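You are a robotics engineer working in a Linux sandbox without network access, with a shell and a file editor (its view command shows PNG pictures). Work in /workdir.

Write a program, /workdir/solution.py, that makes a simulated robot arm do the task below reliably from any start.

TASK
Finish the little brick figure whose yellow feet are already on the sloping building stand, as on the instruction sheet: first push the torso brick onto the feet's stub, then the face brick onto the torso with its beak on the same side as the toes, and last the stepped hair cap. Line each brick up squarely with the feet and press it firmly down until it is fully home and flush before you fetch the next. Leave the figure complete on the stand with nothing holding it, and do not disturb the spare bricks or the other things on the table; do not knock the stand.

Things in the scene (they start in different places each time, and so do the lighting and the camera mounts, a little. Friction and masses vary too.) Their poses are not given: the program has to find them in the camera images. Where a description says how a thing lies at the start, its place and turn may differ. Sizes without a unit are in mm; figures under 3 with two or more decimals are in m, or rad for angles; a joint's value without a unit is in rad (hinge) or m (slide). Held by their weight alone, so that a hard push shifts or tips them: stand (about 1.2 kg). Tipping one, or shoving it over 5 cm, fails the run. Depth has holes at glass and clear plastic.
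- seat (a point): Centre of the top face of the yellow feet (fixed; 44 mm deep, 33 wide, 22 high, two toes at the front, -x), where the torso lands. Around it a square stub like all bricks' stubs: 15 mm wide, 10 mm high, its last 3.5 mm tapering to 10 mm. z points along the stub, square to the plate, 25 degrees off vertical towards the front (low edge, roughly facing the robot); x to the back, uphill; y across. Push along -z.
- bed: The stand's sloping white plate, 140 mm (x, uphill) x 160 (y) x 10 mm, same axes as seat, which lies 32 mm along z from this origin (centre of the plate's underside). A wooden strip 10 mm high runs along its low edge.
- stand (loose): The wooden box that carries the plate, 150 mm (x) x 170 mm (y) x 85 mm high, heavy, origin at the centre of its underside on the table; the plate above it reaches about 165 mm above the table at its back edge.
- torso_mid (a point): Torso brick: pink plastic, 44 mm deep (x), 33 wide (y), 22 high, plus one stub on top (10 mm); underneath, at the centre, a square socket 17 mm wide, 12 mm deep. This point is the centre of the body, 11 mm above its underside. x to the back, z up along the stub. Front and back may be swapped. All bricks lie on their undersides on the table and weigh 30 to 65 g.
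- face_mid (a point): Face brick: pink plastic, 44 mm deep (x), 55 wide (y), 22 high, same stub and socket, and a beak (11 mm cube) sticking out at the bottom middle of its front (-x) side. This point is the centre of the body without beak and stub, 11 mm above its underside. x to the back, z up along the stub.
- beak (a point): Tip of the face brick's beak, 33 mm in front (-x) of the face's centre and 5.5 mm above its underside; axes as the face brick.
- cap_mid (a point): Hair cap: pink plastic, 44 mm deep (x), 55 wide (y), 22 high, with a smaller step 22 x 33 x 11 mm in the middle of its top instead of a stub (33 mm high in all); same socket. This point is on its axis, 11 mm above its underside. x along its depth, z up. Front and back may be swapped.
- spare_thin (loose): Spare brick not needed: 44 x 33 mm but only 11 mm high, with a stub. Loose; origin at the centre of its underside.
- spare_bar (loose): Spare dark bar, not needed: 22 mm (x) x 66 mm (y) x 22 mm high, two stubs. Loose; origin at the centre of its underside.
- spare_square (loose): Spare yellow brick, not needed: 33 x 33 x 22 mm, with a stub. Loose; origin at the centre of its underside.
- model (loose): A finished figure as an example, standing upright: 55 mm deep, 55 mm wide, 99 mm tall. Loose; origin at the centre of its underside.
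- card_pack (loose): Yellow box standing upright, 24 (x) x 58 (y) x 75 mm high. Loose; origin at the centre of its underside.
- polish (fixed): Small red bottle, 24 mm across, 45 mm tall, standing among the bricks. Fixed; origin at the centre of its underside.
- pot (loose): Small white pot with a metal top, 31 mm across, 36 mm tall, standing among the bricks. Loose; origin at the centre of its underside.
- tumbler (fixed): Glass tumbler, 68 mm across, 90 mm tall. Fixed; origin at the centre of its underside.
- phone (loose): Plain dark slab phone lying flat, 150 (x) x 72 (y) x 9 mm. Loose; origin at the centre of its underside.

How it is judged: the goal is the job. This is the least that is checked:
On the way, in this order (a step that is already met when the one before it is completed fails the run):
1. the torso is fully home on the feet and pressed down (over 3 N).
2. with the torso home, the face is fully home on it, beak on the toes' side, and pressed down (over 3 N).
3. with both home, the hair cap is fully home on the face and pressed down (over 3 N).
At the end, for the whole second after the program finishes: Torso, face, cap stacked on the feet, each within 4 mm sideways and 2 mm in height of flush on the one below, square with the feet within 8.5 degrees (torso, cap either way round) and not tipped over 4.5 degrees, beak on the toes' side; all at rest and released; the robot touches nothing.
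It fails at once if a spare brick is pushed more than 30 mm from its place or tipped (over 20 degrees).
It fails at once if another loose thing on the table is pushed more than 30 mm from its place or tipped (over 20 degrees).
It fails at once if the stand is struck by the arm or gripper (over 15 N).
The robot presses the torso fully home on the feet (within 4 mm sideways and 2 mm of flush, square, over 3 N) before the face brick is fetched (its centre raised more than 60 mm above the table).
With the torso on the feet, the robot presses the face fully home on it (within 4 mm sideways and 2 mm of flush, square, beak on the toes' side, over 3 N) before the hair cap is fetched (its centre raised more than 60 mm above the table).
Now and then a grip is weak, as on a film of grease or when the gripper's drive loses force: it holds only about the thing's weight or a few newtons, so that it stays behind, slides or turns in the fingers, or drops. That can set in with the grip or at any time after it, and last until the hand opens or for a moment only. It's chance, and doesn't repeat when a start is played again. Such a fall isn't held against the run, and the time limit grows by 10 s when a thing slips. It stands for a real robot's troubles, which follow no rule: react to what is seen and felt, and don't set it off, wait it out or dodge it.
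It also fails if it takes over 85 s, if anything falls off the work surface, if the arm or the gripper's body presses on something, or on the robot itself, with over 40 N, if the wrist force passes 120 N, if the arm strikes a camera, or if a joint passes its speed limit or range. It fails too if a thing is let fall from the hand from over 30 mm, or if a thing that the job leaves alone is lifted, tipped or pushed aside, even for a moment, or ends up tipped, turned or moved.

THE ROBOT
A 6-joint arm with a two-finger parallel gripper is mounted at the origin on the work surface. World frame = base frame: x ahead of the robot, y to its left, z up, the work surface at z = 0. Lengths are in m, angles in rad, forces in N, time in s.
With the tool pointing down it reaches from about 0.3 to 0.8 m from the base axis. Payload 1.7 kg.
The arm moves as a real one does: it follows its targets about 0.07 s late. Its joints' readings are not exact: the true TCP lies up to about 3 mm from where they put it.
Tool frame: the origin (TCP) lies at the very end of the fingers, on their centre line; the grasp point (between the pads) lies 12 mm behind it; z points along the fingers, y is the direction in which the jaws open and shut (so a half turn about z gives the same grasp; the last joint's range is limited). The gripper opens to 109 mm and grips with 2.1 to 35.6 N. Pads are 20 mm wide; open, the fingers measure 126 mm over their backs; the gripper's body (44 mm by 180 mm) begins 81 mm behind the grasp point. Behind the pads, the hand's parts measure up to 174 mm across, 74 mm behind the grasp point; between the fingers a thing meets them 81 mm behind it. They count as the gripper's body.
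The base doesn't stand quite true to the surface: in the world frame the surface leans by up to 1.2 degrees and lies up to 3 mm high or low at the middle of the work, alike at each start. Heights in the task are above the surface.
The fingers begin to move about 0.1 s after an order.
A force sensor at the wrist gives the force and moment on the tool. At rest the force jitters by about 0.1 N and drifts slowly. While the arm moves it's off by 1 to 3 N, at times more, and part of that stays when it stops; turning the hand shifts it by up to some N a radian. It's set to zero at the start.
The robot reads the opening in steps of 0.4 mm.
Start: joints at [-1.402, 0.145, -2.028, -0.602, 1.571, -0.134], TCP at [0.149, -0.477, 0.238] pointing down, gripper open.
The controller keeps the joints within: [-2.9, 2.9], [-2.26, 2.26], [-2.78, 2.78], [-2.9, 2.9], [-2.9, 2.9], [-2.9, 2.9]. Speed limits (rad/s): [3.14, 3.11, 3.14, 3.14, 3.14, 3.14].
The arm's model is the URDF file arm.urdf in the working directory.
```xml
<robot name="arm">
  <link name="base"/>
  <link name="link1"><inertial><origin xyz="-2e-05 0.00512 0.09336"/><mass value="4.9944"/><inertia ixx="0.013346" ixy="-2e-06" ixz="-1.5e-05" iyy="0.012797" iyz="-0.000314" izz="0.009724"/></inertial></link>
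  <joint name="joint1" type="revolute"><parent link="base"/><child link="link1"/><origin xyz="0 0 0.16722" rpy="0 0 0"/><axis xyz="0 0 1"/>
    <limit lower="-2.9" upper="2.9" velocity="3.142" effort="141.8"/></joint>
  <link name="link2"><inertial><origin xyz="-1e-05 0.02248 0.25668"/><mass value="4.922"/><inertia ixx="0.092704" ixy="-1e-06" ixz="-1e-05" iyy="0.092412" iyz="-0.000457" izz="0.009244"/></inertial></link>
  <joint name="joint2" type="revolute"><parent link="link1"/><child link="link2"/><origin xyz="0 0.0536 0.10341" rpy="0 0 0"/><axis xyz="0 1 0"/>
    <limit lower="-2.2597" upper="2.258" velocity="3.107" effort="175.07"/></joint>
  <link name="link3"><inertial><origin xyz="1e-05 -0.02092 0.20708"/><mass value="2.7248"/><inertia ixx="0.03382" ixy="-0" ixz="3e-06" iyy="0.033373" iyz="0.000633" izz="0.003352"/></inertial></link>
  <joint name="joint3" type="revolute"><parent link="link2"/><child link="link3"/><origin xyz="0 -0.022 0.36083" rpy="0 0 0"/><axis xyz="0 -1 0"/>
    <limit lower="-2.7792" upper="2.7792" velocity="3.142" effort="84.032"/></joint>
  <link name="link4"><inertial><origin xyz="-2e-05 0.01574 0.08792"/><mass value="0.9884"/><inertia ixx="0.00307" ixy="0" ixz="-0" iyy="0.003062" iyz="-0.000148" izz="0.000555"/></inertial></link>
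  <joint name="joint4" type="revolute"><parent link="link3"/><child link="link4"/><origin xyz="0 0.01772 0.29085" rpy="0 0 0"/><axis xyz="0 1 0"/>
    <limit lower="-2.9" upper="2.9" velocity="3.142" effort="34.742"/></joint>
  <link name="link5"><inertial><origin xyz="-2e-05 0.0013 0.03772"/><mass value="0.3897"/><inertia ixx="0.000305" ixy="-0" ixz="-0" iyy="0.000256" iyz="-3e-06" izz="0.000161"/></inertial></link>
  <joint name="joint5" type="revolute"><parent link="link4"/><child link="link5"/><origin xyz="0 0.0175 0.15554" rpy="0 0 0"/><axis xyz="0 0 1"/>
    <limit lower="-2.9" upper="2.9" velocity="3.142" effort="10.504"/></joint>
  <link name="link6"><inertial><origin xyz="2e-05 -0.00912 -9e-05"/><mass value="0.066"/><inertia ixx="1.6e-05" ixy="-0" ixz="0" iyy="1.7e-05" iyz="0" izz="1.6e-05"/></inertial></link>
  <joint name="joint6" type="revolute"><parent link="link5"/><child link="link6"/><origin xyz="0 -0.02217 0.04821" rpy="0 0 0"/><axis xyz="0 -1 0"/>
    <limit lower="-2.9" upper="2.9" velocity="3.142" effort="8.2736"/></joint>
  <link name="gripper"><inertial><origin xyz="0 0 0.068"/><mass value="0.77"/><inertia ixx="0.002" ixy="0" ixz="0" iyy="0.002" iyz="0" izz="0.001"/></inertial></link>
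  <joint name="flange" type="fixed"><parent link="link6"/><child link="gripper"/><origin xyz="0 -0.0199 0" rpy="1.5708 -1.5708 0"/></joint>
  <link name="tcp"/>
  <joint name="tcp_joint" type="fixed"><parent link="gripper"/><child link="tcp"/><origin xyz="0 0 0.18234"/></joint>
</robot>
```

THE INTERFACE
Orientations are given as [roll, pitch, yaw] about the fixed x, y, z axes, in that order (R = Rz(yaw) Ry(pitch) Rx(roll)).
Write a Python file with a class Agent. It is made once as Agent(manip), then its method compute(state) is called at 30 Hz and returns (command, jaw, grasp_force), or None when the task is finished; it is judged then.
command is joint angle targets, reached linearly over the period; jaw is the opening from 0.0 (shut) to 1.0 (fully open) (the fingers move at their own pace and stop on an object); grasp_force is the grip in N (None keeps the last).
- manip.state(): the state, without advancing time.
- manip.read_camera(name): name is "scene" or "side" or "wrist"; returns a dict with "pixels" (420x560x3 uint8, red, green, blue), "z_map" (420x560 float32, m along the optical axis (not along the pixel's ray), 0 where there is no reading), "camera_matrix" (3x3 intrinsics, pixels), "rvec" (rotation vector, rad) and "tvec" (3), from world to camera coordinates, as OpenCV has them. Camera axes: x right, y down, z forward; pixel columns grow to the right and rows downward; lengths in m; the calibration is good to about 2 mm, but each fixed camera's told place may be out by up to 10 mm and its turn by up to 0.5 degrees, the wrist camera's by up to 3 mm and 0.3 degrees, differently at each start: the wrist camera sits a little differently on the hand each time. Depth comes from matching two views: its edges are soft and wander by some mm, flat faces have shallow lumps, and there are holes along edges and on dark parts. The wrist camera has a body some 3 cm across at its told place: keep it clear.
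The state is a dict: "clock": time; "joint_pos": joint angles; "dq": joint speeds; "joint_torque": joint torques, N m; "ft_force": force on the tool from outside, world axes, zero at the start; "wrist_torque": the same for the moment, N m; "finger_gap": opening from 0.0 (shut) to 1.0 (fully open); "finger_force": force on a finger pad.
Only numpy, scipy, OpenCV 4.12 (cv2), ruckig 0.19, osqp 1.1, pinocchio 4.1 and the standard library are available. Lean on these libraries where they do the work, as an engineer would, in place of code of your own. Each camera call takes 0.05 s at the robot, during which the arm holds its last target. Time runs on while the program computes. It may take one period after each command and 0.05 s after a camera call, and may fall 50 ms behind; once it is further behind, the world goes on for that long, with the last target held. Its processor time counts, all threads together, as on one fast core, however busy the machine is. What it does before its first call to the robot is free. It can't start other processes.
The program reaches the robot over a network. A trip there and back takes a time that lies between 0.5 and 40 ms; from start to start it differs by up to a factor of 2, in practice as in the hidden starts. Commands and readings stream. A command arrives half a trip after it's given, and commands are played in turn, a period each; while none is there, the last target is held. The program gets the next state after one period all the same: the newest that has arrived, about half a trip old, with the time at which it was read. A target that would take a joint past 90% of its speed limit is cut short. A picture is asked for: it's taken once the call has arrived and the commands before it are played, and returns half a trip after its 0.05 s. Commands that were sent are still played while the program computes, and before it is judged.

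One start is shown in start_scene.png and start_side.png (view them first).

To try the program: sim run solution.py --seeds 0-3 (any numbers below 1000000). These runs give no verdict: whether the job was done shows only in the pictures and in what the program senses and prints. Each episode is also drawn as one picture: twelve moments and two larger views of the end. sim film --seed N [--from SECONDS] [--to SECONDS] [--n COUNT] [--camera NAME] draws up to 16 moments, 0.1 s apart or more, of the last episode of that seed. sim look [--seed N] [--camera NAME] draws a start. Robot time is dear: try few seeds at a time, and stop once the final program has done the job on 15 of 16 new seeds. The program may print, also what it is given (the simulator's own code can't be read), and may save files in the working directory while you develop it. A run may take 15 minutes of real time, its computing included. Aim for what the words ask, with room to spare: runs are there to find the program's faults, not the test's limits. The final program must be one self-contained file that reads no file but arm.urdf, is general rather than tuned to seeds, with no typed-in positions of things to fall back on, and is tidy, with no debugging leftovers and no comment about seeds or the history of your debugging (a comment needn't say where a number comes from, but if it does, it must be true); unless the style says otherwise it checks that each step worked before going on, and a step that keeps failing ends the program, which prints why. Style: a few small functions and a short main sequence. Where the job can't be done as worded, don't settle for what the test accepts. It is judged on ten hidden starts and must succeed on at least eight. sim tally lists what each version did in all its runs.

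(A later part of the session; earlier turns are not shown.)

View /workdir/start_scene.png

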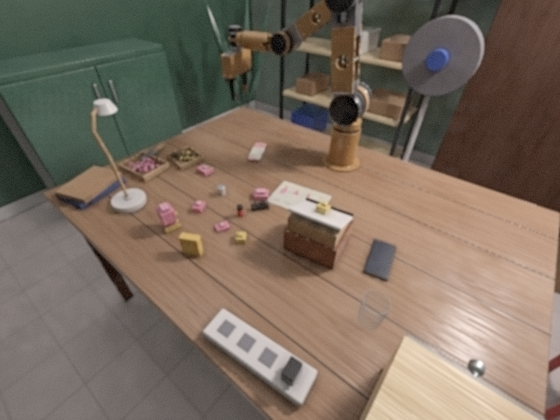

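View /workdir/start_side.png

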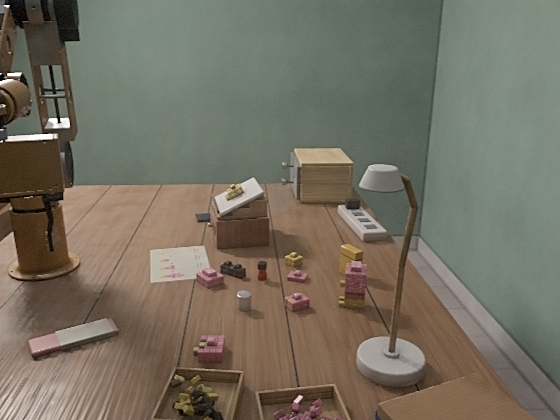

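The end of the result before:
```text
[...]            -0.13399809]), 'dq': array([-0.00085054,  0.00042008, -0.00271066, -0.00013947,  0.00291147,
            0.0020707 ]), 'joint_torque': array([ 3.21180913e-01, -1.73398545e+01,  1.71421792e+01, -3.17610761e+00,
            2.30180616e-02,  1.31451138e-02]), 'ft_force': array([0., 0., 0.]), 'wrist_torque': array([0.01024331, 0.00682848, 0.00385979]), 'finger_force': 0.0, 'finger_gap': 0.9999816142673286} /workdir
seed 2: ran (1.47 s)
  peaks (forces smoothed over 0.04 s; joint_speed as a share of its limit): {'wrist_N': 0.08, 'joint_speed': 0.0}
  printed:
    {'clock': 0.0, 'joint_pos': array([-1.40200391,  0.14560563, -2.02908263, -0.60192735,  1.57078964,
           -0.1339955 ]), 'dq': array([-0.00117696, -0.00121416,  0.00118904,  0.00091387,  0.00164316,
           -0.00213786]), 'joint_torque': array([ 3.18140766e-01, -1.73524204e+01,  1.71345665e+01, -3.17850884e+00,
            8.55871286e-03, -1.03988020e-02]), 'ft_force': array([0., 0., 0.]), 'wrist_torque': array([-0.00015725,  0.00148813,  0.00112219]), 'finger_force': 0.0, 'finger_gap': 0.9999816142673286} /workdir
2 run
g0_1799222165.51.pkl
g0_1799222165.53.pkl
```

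```bash
cd /workdir; cat > dev/a0.py <<'E'
import numpy as np, pickle, glob, cv2, pinocchio as pin
np.set_printoptions(precision=4, suppress=True)
m=pin.buildModelFromUrdf('arm.urdf'); da=m.createData(); f=m.getFrameId('tcp')
for k,fn in enumerate(sorted(glob.glob('dev/data/g0*'))):
    d=pickle.load(open(fn,'rb'))
    pin.framesForwardKinematics(m,da,d['state']['joint_pos']); T=da.oMf[f].homogeneous
    print(T)
    ims=[]
    for n in ('scene','side','wrist'):
        c=d[n]; R=cv2.Rodrigues(np.array(c['rvec']))[0]; t=np.array(c['tvec']).ravel()
        C=np.eye(4); C[:3,:3]=R.T; C[:3,3]=-R.T@t
        print(n,list(c.keys()),c['camera_matrix'],C,sep='\n')
        if n=='wrist': print(np.linalg.inv(T)@C)
        z=c['z_map']; K=c['camera_matrix']; v,u=np.mgrid[:420,:560]
        P=np.stack([(u-K[0][2])/K[0][0]*z,(v-K[1][2])/K[1][1]*z,z],-1)@R+C[:3,3]
        h=cv2.applyColorMap(np.clip((P[...,2]+.02)/.08*255,0,255).astype('u1'),cv2.COLORMAP_TURBO); h[z==0]=0
        ims.append(np.vstack([c['pixels'][...,::-1],h]))
        if n!='wrist':
            ok=(z>0); g=np.zeros((1200,1000,3),'u1'); p=P[ok]; o=np.argsort(p[:,2]); p=p[o]; col=c['pixels'][ok][o]
            for pp,cc in zip(p,col):
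                if -.05<pp[2]<.45: cv2.circle(g,(int(pp[0]*1000),int(500-pp[1]*1000)),2,[int(a) for a in cc[::-1]],-1)
            for a in range(0,1300,100): cv2.line(g,(a,0),(a,1200),(255,255,255)); cv2.line(g,(0,a),(1200,a),(255,255,255))
            cv2.imwrite(f'dev/top_{n}{k}.png',g)
    cv2.imwrite(f'dev/v{k}.png',np.hstack(ims))
E
python3 dev/a0.py
```

View /workdir/dev/v0.png

View /workdir/dev/top_scene0.png

```text
[[ 0.2982 -0.9545 -0.0003  0.149 ]
 [-0.9545 -0.2982  0.0019 -0.4768]
 [-0.0019 -0.0003 -1.      0.2377]
 [ 0.      0.      0.      1.    ]]
scene
['pixels', 'z_map', 'camera_matrix', 'rvec', 'tvec']
[[285.6021   0.     272.974 ]
 [  0.     285.6021 208.0462]
 [  0.       0.       1.    ]]
[[-0.6168  0.5437 -0.5691  1.0918]
 [ 0.7871  0.4187 -0.453   0.4715]
 [-0.008  -0.7273 -0.6862  0.709 ]
 [ 0.      0.      0.      1.    ]]
side
['pixels', 'z_map', 'camera_matrix', 'rvec', 'tvec']
[[514.2832   0.     274.0211]
 [  0.     514.2832 209.714 ]
 [  0.       0.       1.    ]]
[[ 0.9981 -0.0216  0.0583  0.5185]
 [-0.0622 -0.3312  0.9415 -1.2106]
 [-0.0011 -0.9433 -0.3319  0.564 ]
 [ 0.      0.      0.      1.    ]]
wrist
['pixels', 'z_map', 'camera_matrix', 'rvec', 'tvec']
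[[376.2516   0.     279.5545]
 [  0.     376.2516 215.5569]
 [  0.       0.       1.    ]]
[[-0.9545 -0.2889 -0.0744  0.1568]
 [-0.2983  0.9236  0.2408 -0.5466]
 [-0.0008  0.252  -0.9677  0.3994]
 [ 0.      0.      0.      1.    ]]
[[ 0.0001 -0.9682 -0.2502  0.0686]
 [ 1.      0.0003 -0.0005  0.0133]
 [ 0.0006 -0.2502  0.9682 -0.1619]
 [ 0.      0.      0.      1.    ]]
[[ 0.2982 -0.9545 -0.0003  0.149 ]
 [-0.9545 -0.2982  0.0019 -0.4768]
 [-0.0019 -0.0003 -1.      0.2377]
 [ 0.      0.      0.      1.    ]]
scene
['pixels', 'z_map', 'camera_matrix', 'rvec', 'tvec']
[[285.6021   0.     272.974 ]
 [  0.     285.6021 208.0462]
 [  0.       0.       1.    ]]
[[-0.5857  0.5538 -0.5918  1.0779]
 [ 0.8104  0.4125 -0.4161  0.4417]
 [ 0.0137 -0.7233 -0.6904  0.6854]
 [ 0.      0.      0.      1.    ]]
side
['pixels', 'z_map', 'camera_matrix', 'rvec', 'tvec']
[[514.2832   0.     274.0211]
 [  0.     514.2832 209.714 ]
 [  0.       0.       1.    ]]
[[ 0.9968 -0.0629  0.0489  0.5207]
 [-0.0662 -0.3136  0.9472 -1.2171]
 [-0.0442 -0.9475 -0.3168  0.5416]
 [ 0.      0.      0.      1.    ]]
wrist
['pixels', 'z_map', 'camera_matrix', 'rvec', 'tvec']
[[376.2516   0.     279.5545]
 [  0.     376.2516 215.5569]
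 [  0.       0.       1.    ]]
[[-0.9545 -0.2889 -0.0744  0.1568]
 [-0.2983  0.9236  0.2408 -0.5466]
 [-0.0008  0.252  -0.9677  0.3994]
 [ 0.      0.      0.      1.    ]]
[[ 0.0001 -0.9682 -0.2502  0.0686]
 [ 1.      0.0003 -0.0005  0.0133]
 [ 0.0006 -0.2502  0.9682 -0.1619]
 [ 0.      0.      0.      1.    ]]
```

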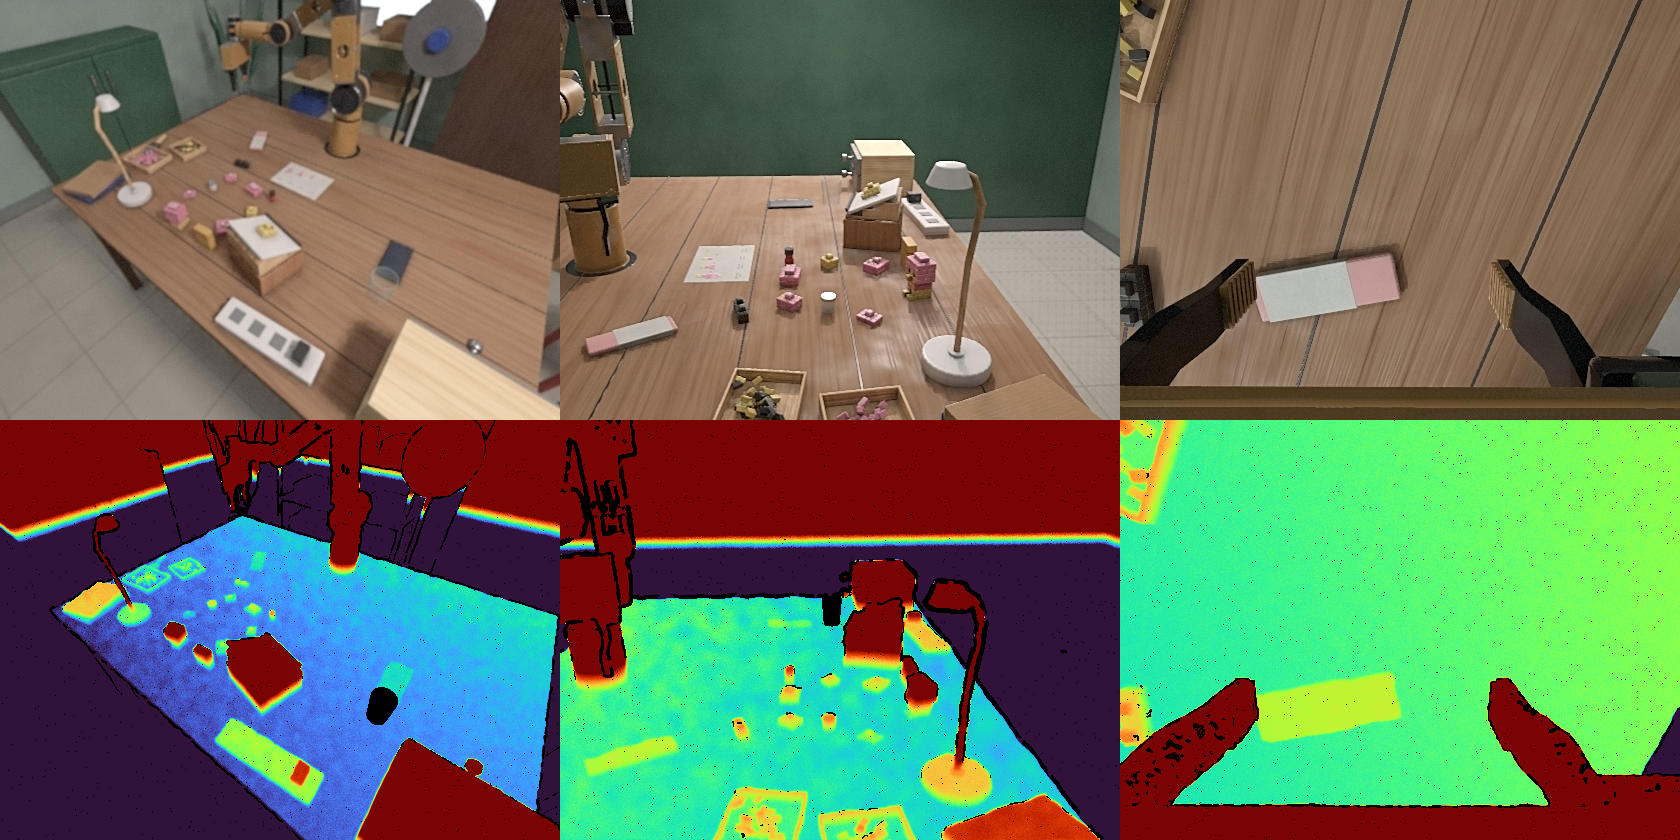

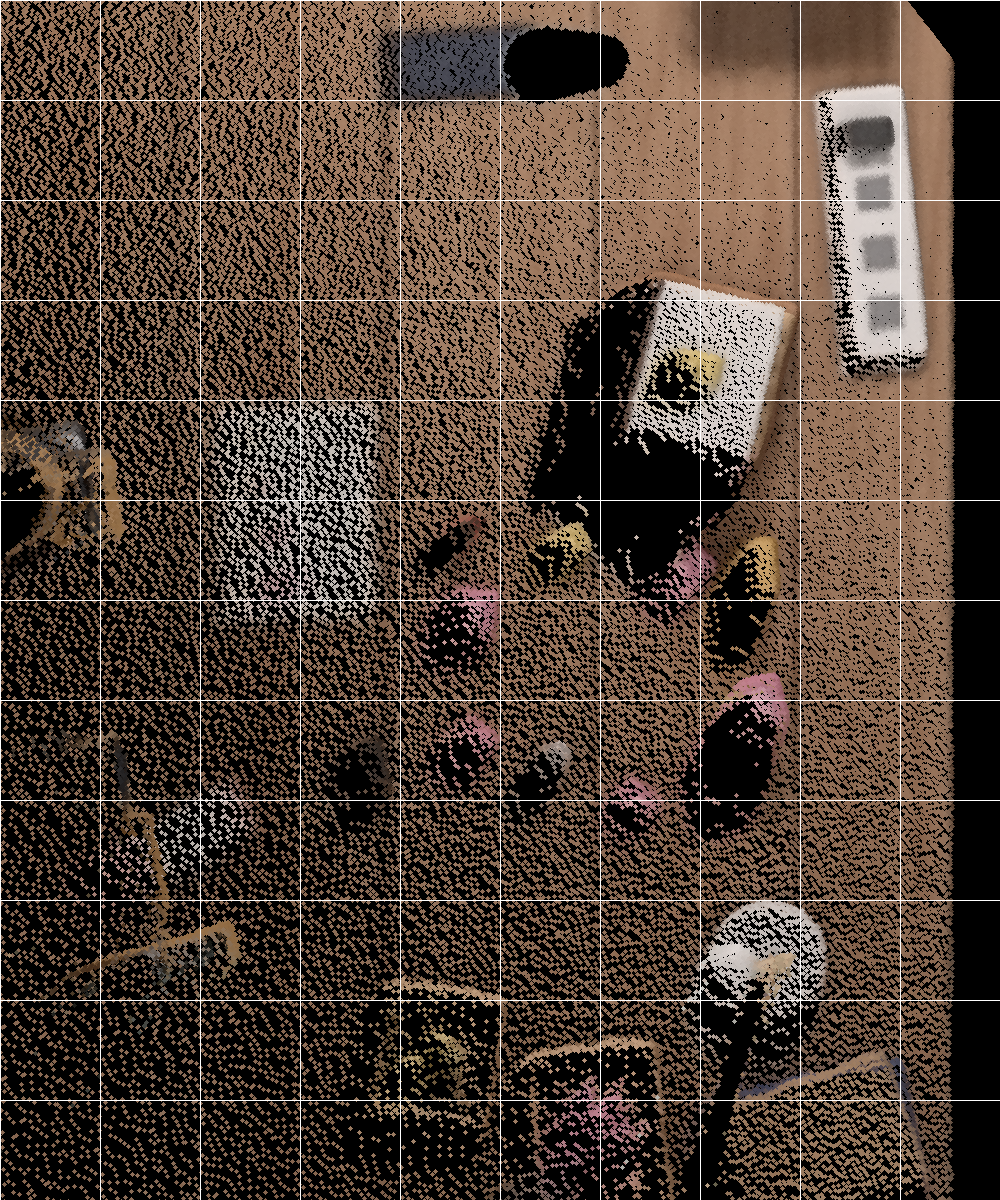

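```bash
cd /workdir; cat > dev/grab1.py <<'E'
import numpy as np, pickle, time, pinocchio as pin, cv2
m=pin.buildModelFromUrdf('arm.urdf'); da=m.createData(); f=m.getFrameId('tcp')
def ik(T,q):
    q=q.copy()
    for _ in range(100):
        pin.framesForwardKinematics(m,da,q); e=pin.log6(da.oMf[f].actInv(pin.SE3(T))).vector
        J=pin.computeFrameJacobian(m,da,q,f); q+=np.clip(np.linalg.solve(J.T@J+1e-5*np.eye(6),J.T@e),-.3,.3)
    return q
def pose(p,yaw,tilt=0):
    T=np.eye(4); T[:3,:3]=pin.rpy.rpyToMatrix(0,-tilt,yaw)@np.diag([1,-1,-1.]); T[:3,3]=p; return T
class Agent:
    def __init__(s, manip):
        s.m = manip; s.g=s.run(); s.fr=[]
    def compute(s, st):
        s.st=st
        return next(s.g,None)
    def go(s,T):
        q1=ik(T,s.q); n=int(30*max(1.0,np.abs(q1-s.q).max()*1.3))
        for i in range(1,n+1):
            u=i/n; yield s.q+(q1-s.q)*(10*u**3-15*u**4+6*u**5),1.,None
        s.q=q1
        for i in range(8): yield s.q,1.,None
    def snap(s,n):
        c=s.m.read_camera(n); c['name']=n; c['q']=s.st['joint_pos']; c['qc']=s.q; s.fr.append(c); return c
    def run(s):
        s.q=s.st['joint_pos'].copy()
        c=s.snap('scene'); s.snap('side')
        R=cv2.Rodrigues(c['rvec'])[0]; z=c['z_map'];K=c['camera_matrix']; v,u=np.mgrid[:420,:560]
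        P=(np.stack([(u-K[0][2])/K[0][0]*z,(v-K[1][2])/K[1][1]*z,z],-1)-c['tvec'])@R
        k=(P[...,2]>.12)&(P[...,2]<.2)&(P[...,0]>.35)&(P[...,0]<.85)&(abs(P[...,1]-.1)<.25)&(z>0)
        c0=np.median(P[k],0); print(c0)
        yield from s.go(pose([.5,-.18,.27],-.3)); s.snap('wrist')
        yield from s.go(pose([.5,-.18,.13],-.3)); s.snap('wrist')
        yield from s.go(pose([.5,-.05,.3],0))
        yield from s.go(pose(c0+[-.06,0,.13],0,.436)); s.snap('wrist')
        yield from s.go(pose(c0+[-.035,0,.07],0,.436)); s.snap('wrist')
        pickle.dump(s.fr, open(f'/workdir/dev/data/g1_{c0[0]:.3f}.pkl','wb'))
E
sim run dev/grab1.py --seeds 0-3; cat > dev/a1.py <<'E'
import numpy as np, pickle, glob, cv2
for k,fn in enumerate(sorted(glob.glob('dev/data/g1*'))):
    d=pickle.load(open(fn,'rb')); ims=[]
    for c in d[2:]:
        R=cv2.Rodrigues(c['rvec'])[0]; z=c['z_map'];K=c['camera_matrix']; v,u=np.mgrid[:420,:560]
        P=(np.stack([(u-K[0][2])/K[0][0]*z,(v-K[1][2])/K[1][1]*z,z],-1)-c['tvec'])@R
        h=cv2.applyColorMap((((P[...,2]+.01)/.06*255)%256).astype('u1'),cv2.COLORMAP_TURBO); h[z==0]=0
        ims.append(np.vstack([c['pixels'][...,::-1],h]))
    cv2.imwrite(f'dev/v{k}.png',np.hstack(ims[:2]+ims[3:]))
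E
python3 dev/a1.py
```

View /workdir/dev/v0.png

View /workdir/dev/v2.png

```text
seed 0: ran (8.27 s)
  peaks (forces smoothed over 0.04 s; joint_speed as a share of its limit): {'wrist_N': 1.66, 'joint_speed': 0.47}
  printed:
    [0.65003133 0.20003785 0.14631987]
seed 1: ran (8.25 s)
  peaks (forces smoothed over 0.04 s; joint_speed as a share of its limit): {'wrist_N': 1.66, 'joint_speed': 0.47}
  printed:
    [0.69526308 0.18686894 0.13532699]
seed 2: ran (8.18 s)
  peaks (forces smoothed over 0.04 s; joint_speed as a share of its limit): {'wrist_N': 1.66, 'joint_speed': 0.47}
  printed:
    [0.74437468 0.13511715 0.13681751]
seed 3: ran (8.25 s)
  peaks (forces smoothed over 0.04 s; joint_speed as a share of its limit): {'wrist_N': 1.66, 'joint_speed': 0.47}
  printed:
    [0.67492303 0.23385971 0.13945815]
seed 0 drawn, picture: /workdir/pics/film_6_0.png
seed 1 drawn, picture: /workdir/pics/film_6_1.png
seed 2 drawn, picture: /workdir/pics/film_6_2.png
seed 3 drawn, picture: /workdir/pics/film_6_3.png
4 run
```

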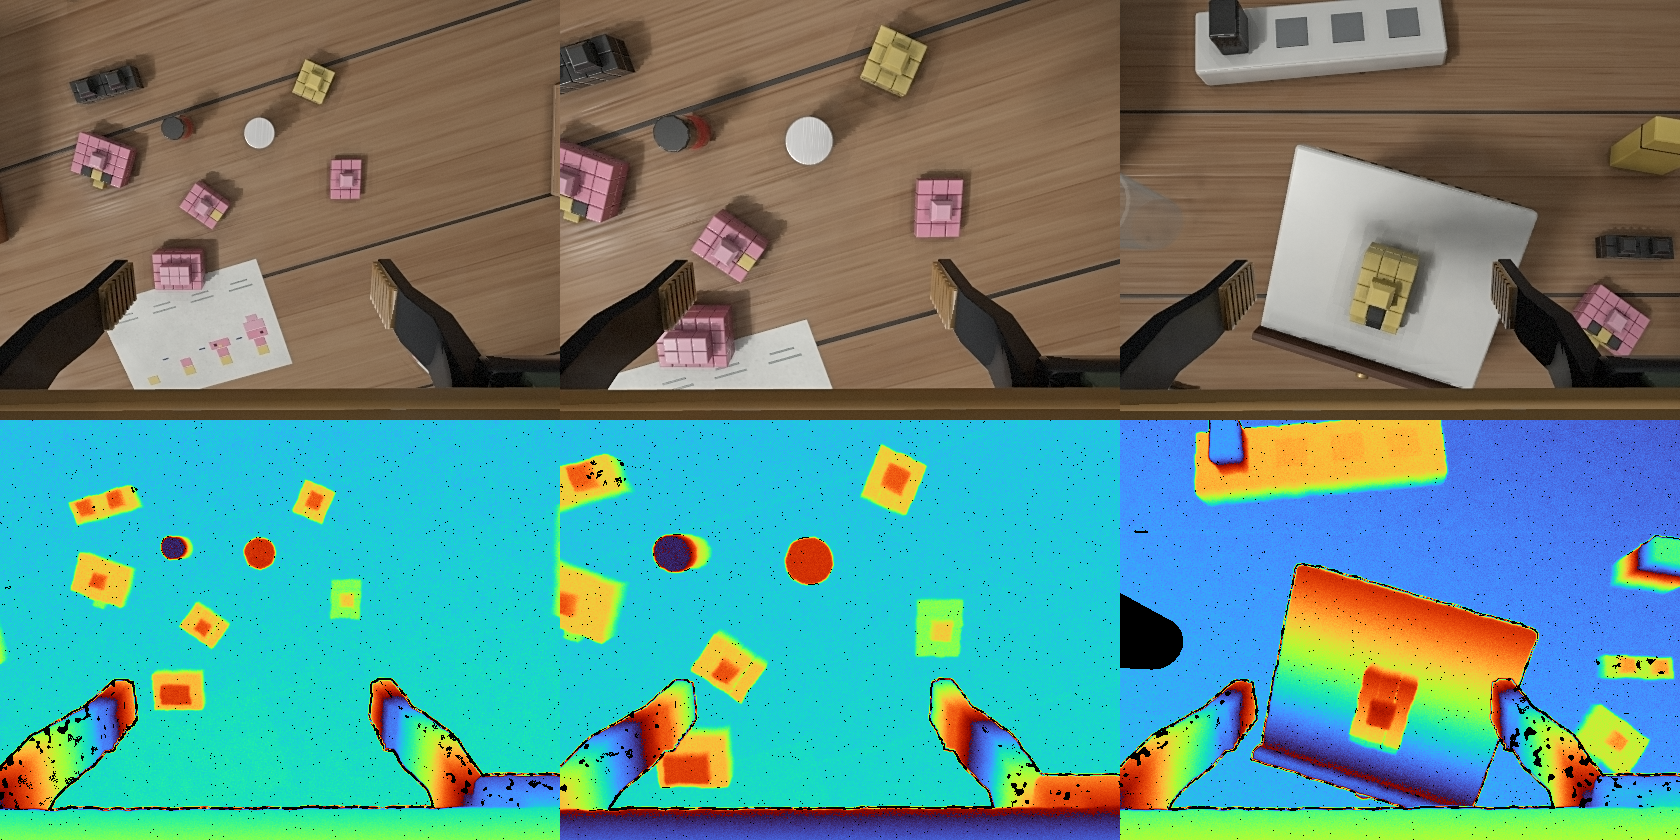

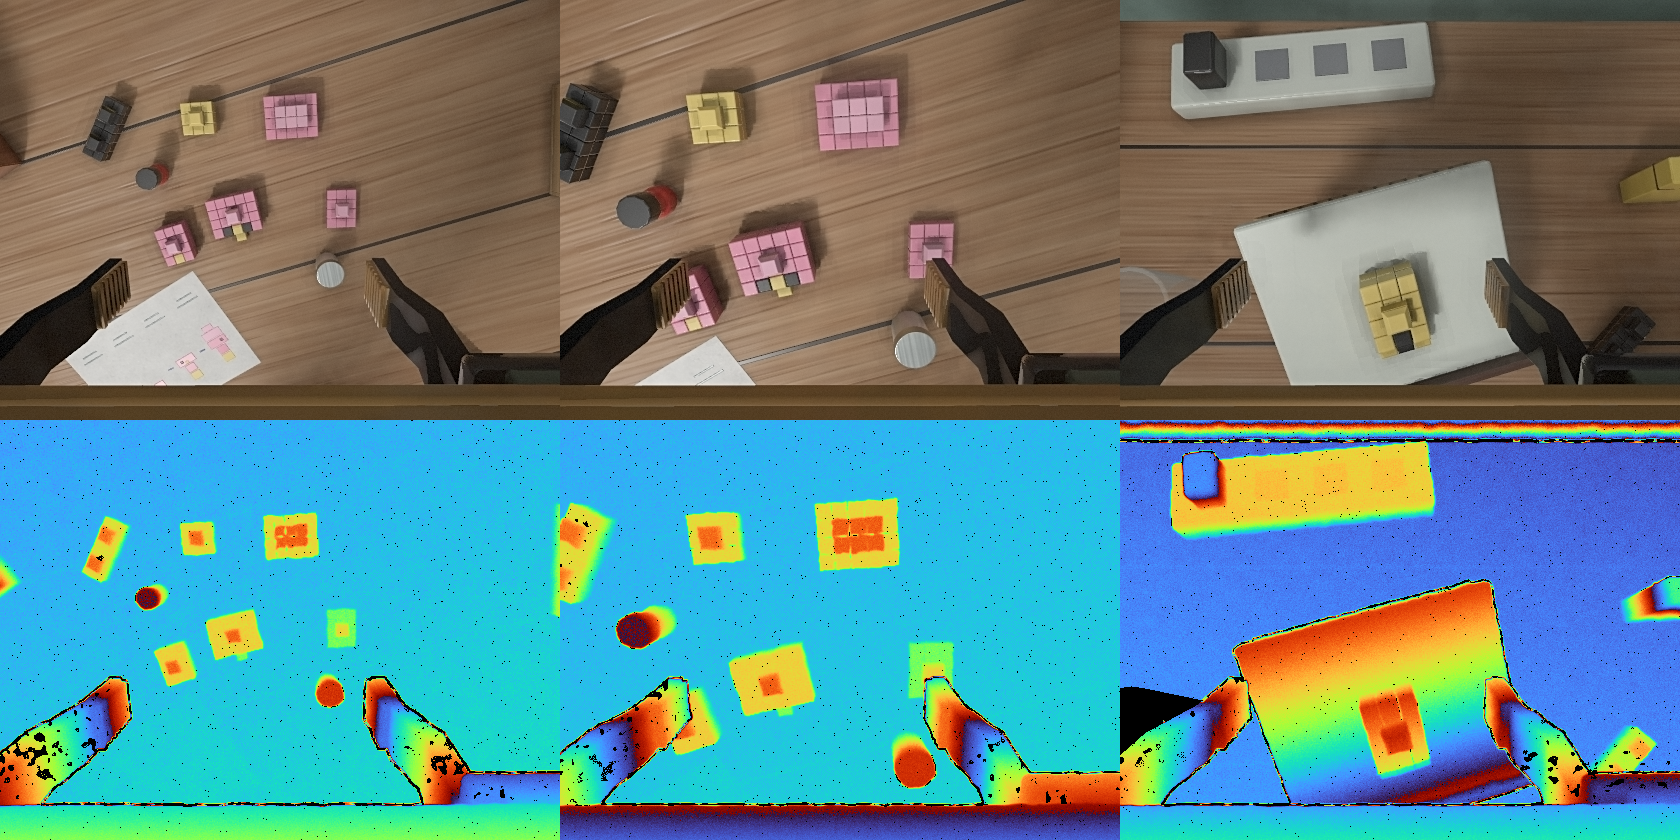

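```bash
cd /workdir; python3 -c "
import cv2,numpy as np
o=[]
for f,x,y in (('v0',1385,287),('v2',1398,308),('v2',772,262),('v0',730,247)):
    a=cv2.imread(f'dev/{f}.png')
    o.append(np.vstack([cv2.resize(a[y+k-65:y+k+65,x-60:x+60],None,fx=4,fy=4,interpolation=cv2.INTER_NEAREST) for k in (0,420)]))
cv2.imwrite('dev/z.png',np.hstack(o))"
```

View /workdir/dev/z.png

View /workdir/pics/film_6_2.png

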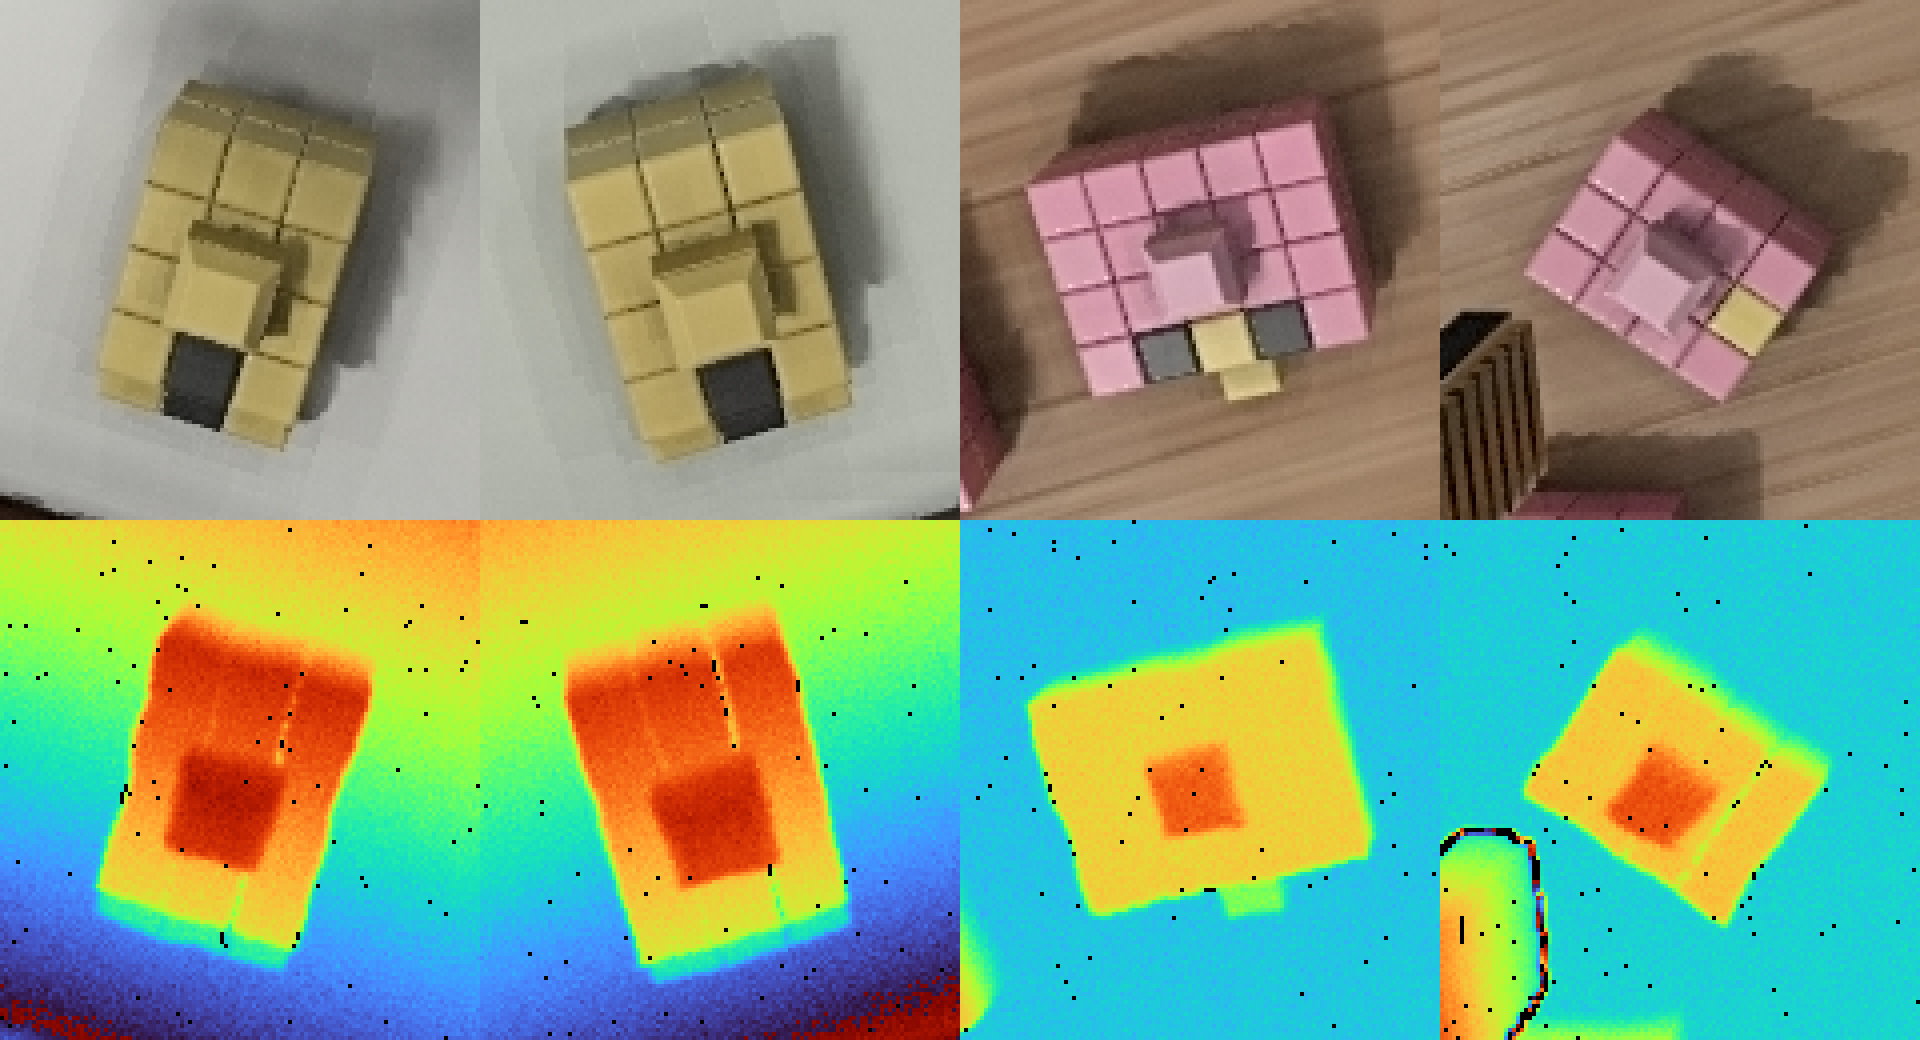

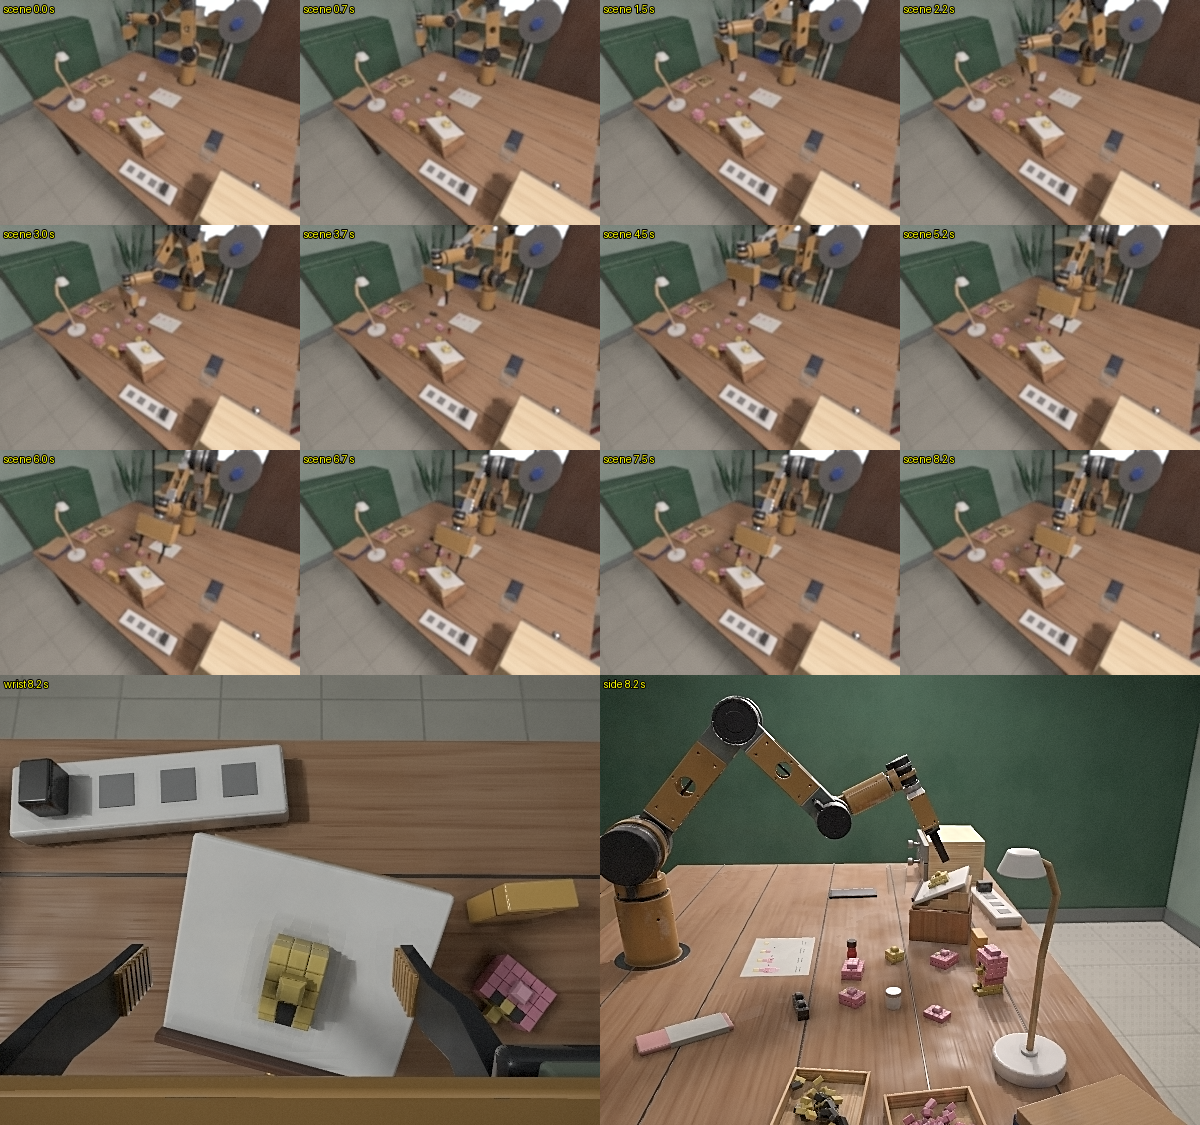

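```bash
cd /workdir; cat > dev/a2.py <<'E'
import numpy as np, pickle, glob, cv2, pinocchio as pin
np.set_printoptions(precision=4, suppress=True,linewidth=150)
m=pin.buildModelFromUrdf('arm.urdf'); da=m.createData(); f=m.getFrameId('tcp')
for k,fn in enumerate(sorted(glob.glob('dev/data/g1*'))):
    d=pickle.load(open(fn,'rb'))
    for i,c in enumerate(d):
        R=cv2.Rodrigues(c['rvec'])[0]; z=c['z_map'];K=c['camera_matrix']; v,u=np.mgrid[:420,:560]
        P=(np.stack([(u-K[0][2])/K[0][0]*z,(v-K[1][2])/K[1][1]*z,z],-1)-c['tvec'])@R
        p=P[(z>0)&(abs(P[...,2])<.03)&(np.hypot(P[...,0],P[...,1])<.85)]; A=np.c_[p[:,:2]-[.5,-.1],np.ones(len(p))]; ok=np.ones(len(p),bool)
        for t in (.01,.005,.003,.003): w=np.linalg.lstsq(A[ok],p[ok,2],rcond=None)[0]; ok=abs(A@w-p[:,2])<t
        print(k,c['name'],w,np.std((A@w-p[:,2])[ok]).round(4),(c['q']-c.get('qc')))
        if i==1:
            q=P[(z>0)&(P[...,2]>.2)&(P[...,0]>.5)&(P[...,0]<.9)&(P[...,1]<-.2)&(P[...,1]>-.7)]; print('lamp',np.percentile(q,[1,99],axis=0).ravel())
        if i==2 and k<3:
            pin.framesForwardKinematics(m,da,c['q']); T=da.oMf[f].homogeneous
            L=(P[(z>0)&(z<.2)]-T[:3,3])@T[:3,:3]*1000
            for z0 in range(5,-110,-10):
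                s=L[(L[:,2]<z0)&(L[:,2]>z0-10)]
                if len(s)>20: print(z0,'x',np.percentile(s[:,0],[2,98]).round(1),'y+',np.percentile(s[s[:,1]>0,1],[2,98]).round(1),'y-',np.percentile(s[s[:,1]<0,1],[2,98]).round(1))
    ims=[]
    for c in d[:3]:
        r,g,b=c['pixels'].astype(float).transpose(2,0,1); pk=(r-g>.2*r)&(b-g>-.03*r)&(r>50)
        im=c['pixels'][...,::-1].copy(); im[pk]=(0,255,0); ims.append(im)
    cv2.imwrite(f'dev/m{k}.png',np.hstack(ims))
cv2.imwrite('dev/z.png',np.vstack([cv2.imread(f'dev/m{k}.png') for k in range(4)]))
E
python3 dev/a2.py
```

View /workdir/dev/z.png

```text
0 scene [-0.0218  0.0025  0.0082] 0.0014 [0. 0. 0. 0. 0. 0.]
0 side [-0.0238  0.0003  0.0029] 0.0014 [0. 0. 0. 0. 0. 0.]
lamp [ 0.7063 -0.5127  0.2067  0.8066 -0.426   0.3697]
0 wrist [-0.0089  0.0021  0.0075] 0.0009 [ 0.0008 -0.0005  0.     -0.0009  0.      0.0004]
5 x [-29.9   6.7] y+ [55.1 76.3] y- [-86.4 -53.2]
-5 x [-26.9   7.2] y+ [54.6 74. ] y- [-74.8 -52.8]
-15 x [-18.1   7.2] y+ [54.7 76.7] y- [-65.6 -52.7]
-25 x [-13.9   6.9] y+ [55.1 68.1] y- [-64.4 -52.8]
-35 x [-14.3   7.3] y+ [58.1 70.9] y- [-65.9 -55.3]
-45 x [-12.    7.2] y+ [59.9 71.5] y- [-66.6 -57.2]
-55 x [-11.5   7.3] y+ [60.8 72.3] y- [-65.2 -58.2]
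-65 x [-7.5  7.4] y+ [58.8 68.7] y- [-63.1 -53. ]
-75 x [-0.8 13.1] y+ [16.  78.9] y- [-59.8 -25.6]
-85 x [ 7.8 16.5] y+ [28.  75.2] y- [-48.7  -1.4]
-95 x [15.9 19.6] y+ [ 1.4 66.3] y- [-38.   -0.7]
-105 x [17.9 19.8] y+ [ 1.2 61.1] y- [-35.1  -0.8]
0 wrist [-0.0089  0.0022  0.0073] 0.0007 [0.0001 0.0028 0.0016 0.0013 0.     0.0001]
0 wrist [-0.0126  0.0064  0.0023] 0.0009 [ 0.0021  0.0026  0.0018  0.0018  0.0003 -0.0006]
0 wrist [-0.0126  0.0063  0.0022] 0.0008 [-0.0001  0.0007 -0.0002 -0.0003 -0.0002  0.0002]
1 scene [-0.0139 -0.0067  0.0009] 0.0014 [0. 0. 0. 0. 0. 0.]
1 side [-0.0149 -0.0121 -0.0057] 0.0014 [0. 0. 0. 0. 0. 0.]
lamp [ 0.7065 -0.508   0.2061  0.8139 -0.3402  0.368 ]
1 wrist [-0.0099  0.0004  0.0061] 0.0009 [ 0.0008 -0.0005  0.     -0.0009  0.      0.0004]
5 x [-34.6   8.2] y+ [54.7 91.6] y- [-82.4 -54.1]
-5 x [-24.6   8.6] y+ [54.2 74.9] y- [-72.3 -53.7]
-15 x [-17.3   8.5] y+ [54.2 69.4] y- [-78.9 -53.5]
-25 x [-12.    8.7] y+ [54.6 65.2] y- [-69.  -53.6]
-35 x [-12.5   8.7] y+ [57.5 68.4] y- [-69.9 -56.5]
-45 x [-10.8   8.8] y+ [59.4 68.7] y- [-67.4 -58.4]
-55 x [-10.   9.] y+ [60.  69.8] y- [-66.4 -59.1]
-65 x [-5.3  8.9] y+ [58.8 68.6] y- [-65.  -34.3]
-75 x [ 1.1 14.9] y+ [12.5 77.9] y- [-59.5 -17.4]
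-85 x [ 9.6 18. ] y+ [27.  74.8] y- [-50.2  -1.2]
-95 x [17.3 21.2] y+ [ 1.5 66.3] y- [-37.6  -0.8]
-105 x [19.4 21.3] y+ [ 1.2 60.2] y- [-34.2  -0.7]
1 wrist [-0.0095  0.0002  0.0064] 0.0007 [ 0.0001  0.0028  0.0016  0.0013 -0.      0.0001]
1 wrist [-0.0132  0.0054  0.0016] 0.0009 [ 0.0016  0.0033  0.0001  0.0019  0.0001 -0.0006]
1 wrist [-0.0131  0.0054  0.0017] 0.0008 [-0.0001  0.0008  0.0002 -0.0003 -0.0001  0.0002]
2 scene [-0.0143  0.0008 -0.0072] 0.0014 [0. 0. 0. 0. 0. 0.]
2 side [-0.02   -0.0055 -0.0008] 0.0014 [0. 0. 0. 0. 0. 0.]
lamp [ 0.7073 -0.5174  0.2039  0.8172 -0.3257  0.369 ]
2 wrist [-0.0101 -0.0007  0.0055] 0.0009 [ 0.0008 -0.0005 -0.     -0.0009  0.      0.0004]
5 x [-38.4   7.2] y+ [52.5 84.1] y- [-93.5 -56.2]
-5 x [-21.    7.3] y+ [52.3 63.9] y- [-76.5 -55.7]
-15 x [-18.9   7.3] y+ [52.5 75.7] y- [-74.4 -55.6]
-25 x [-14.8   7.2] y+ [52.5 63.1] y- [-72.4 -55.7]
-35 x [-14.1   7.4] y+ [55.2 65.5] y- [-69.1 -58.8]
-45 x [-12.4   7.3] y+ [57.5 66.6] y- [-69.2 -60.5]
-55 x [-11.4   7.5] y+ [57.7 68.4] y- [-68.4 -61. ]
-65 x [-6.6  7.7] y+ [36.9 74.8] y- [-64.9 -33.3]
-75 x [ 0.  14.7] y+ [39.  81.5] y- [-60.8 -19.1]
-85 x [ 9.7 16.9] y+ [23.7 75.3] y- [-48.9  -0.5]
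-95 x [16.6 19.9] y+ [ 1.4 65.6] y- [-38.1  -0.8]
-105 x [18.2 20.1] y+ [ 1.3 60.9] y- [-34.9  -0.7]
2 wrist [-0.0098 -0.0008  0.0057] 0.0007 [0.0001 0.0028 0.0016 0.0013 0.     0.0001]
2 wrist [-0.0125  0.0034  0.0014] 0.0009 [ 0.0022  0.0033  0.0002  0.0019  0.0001 -0.0007]
2 wrist [-0.0125  0.0033  0.0015] 0.0008 [-0.0001  0.0007  0.0002 -0.0003 -0.0001  0.0002]
3 scene [-0.0156  0.0042 -0.0069] 0.0014 [0. 0. 0. 0. 0. 0.]
3 side [-0.0098 -0.0002  0.007 ] 0.0014 [0. 0. 0. 0. 0. 0.]
lamp [ 0.7086 -0.5102  0.2048  0.8284 -0.3587  0.3742]
3 wrist [-0.0097 -0.0045  0.0053] 0.0009 [ 0.0008 -0.0005 -0.     -0.0009  0.      0.0004]
3 wrist [-0.0094 -0.0046  0.0051] 0.0007 [0.0001 0.0028 0.0016 0.0014 0.     0.0001]
3 wrist [-0.0108  0.0013  0.0019] 0.0009 [ 0.0021  0.0023  0.0001  0.0018  0.0002 -0.0007]
3 wrist [-0.0107  0.0012  0.0017] 0.0008 [-0.      0.0008  0.0002 -0.0003 -0.0002  0.0002]
```

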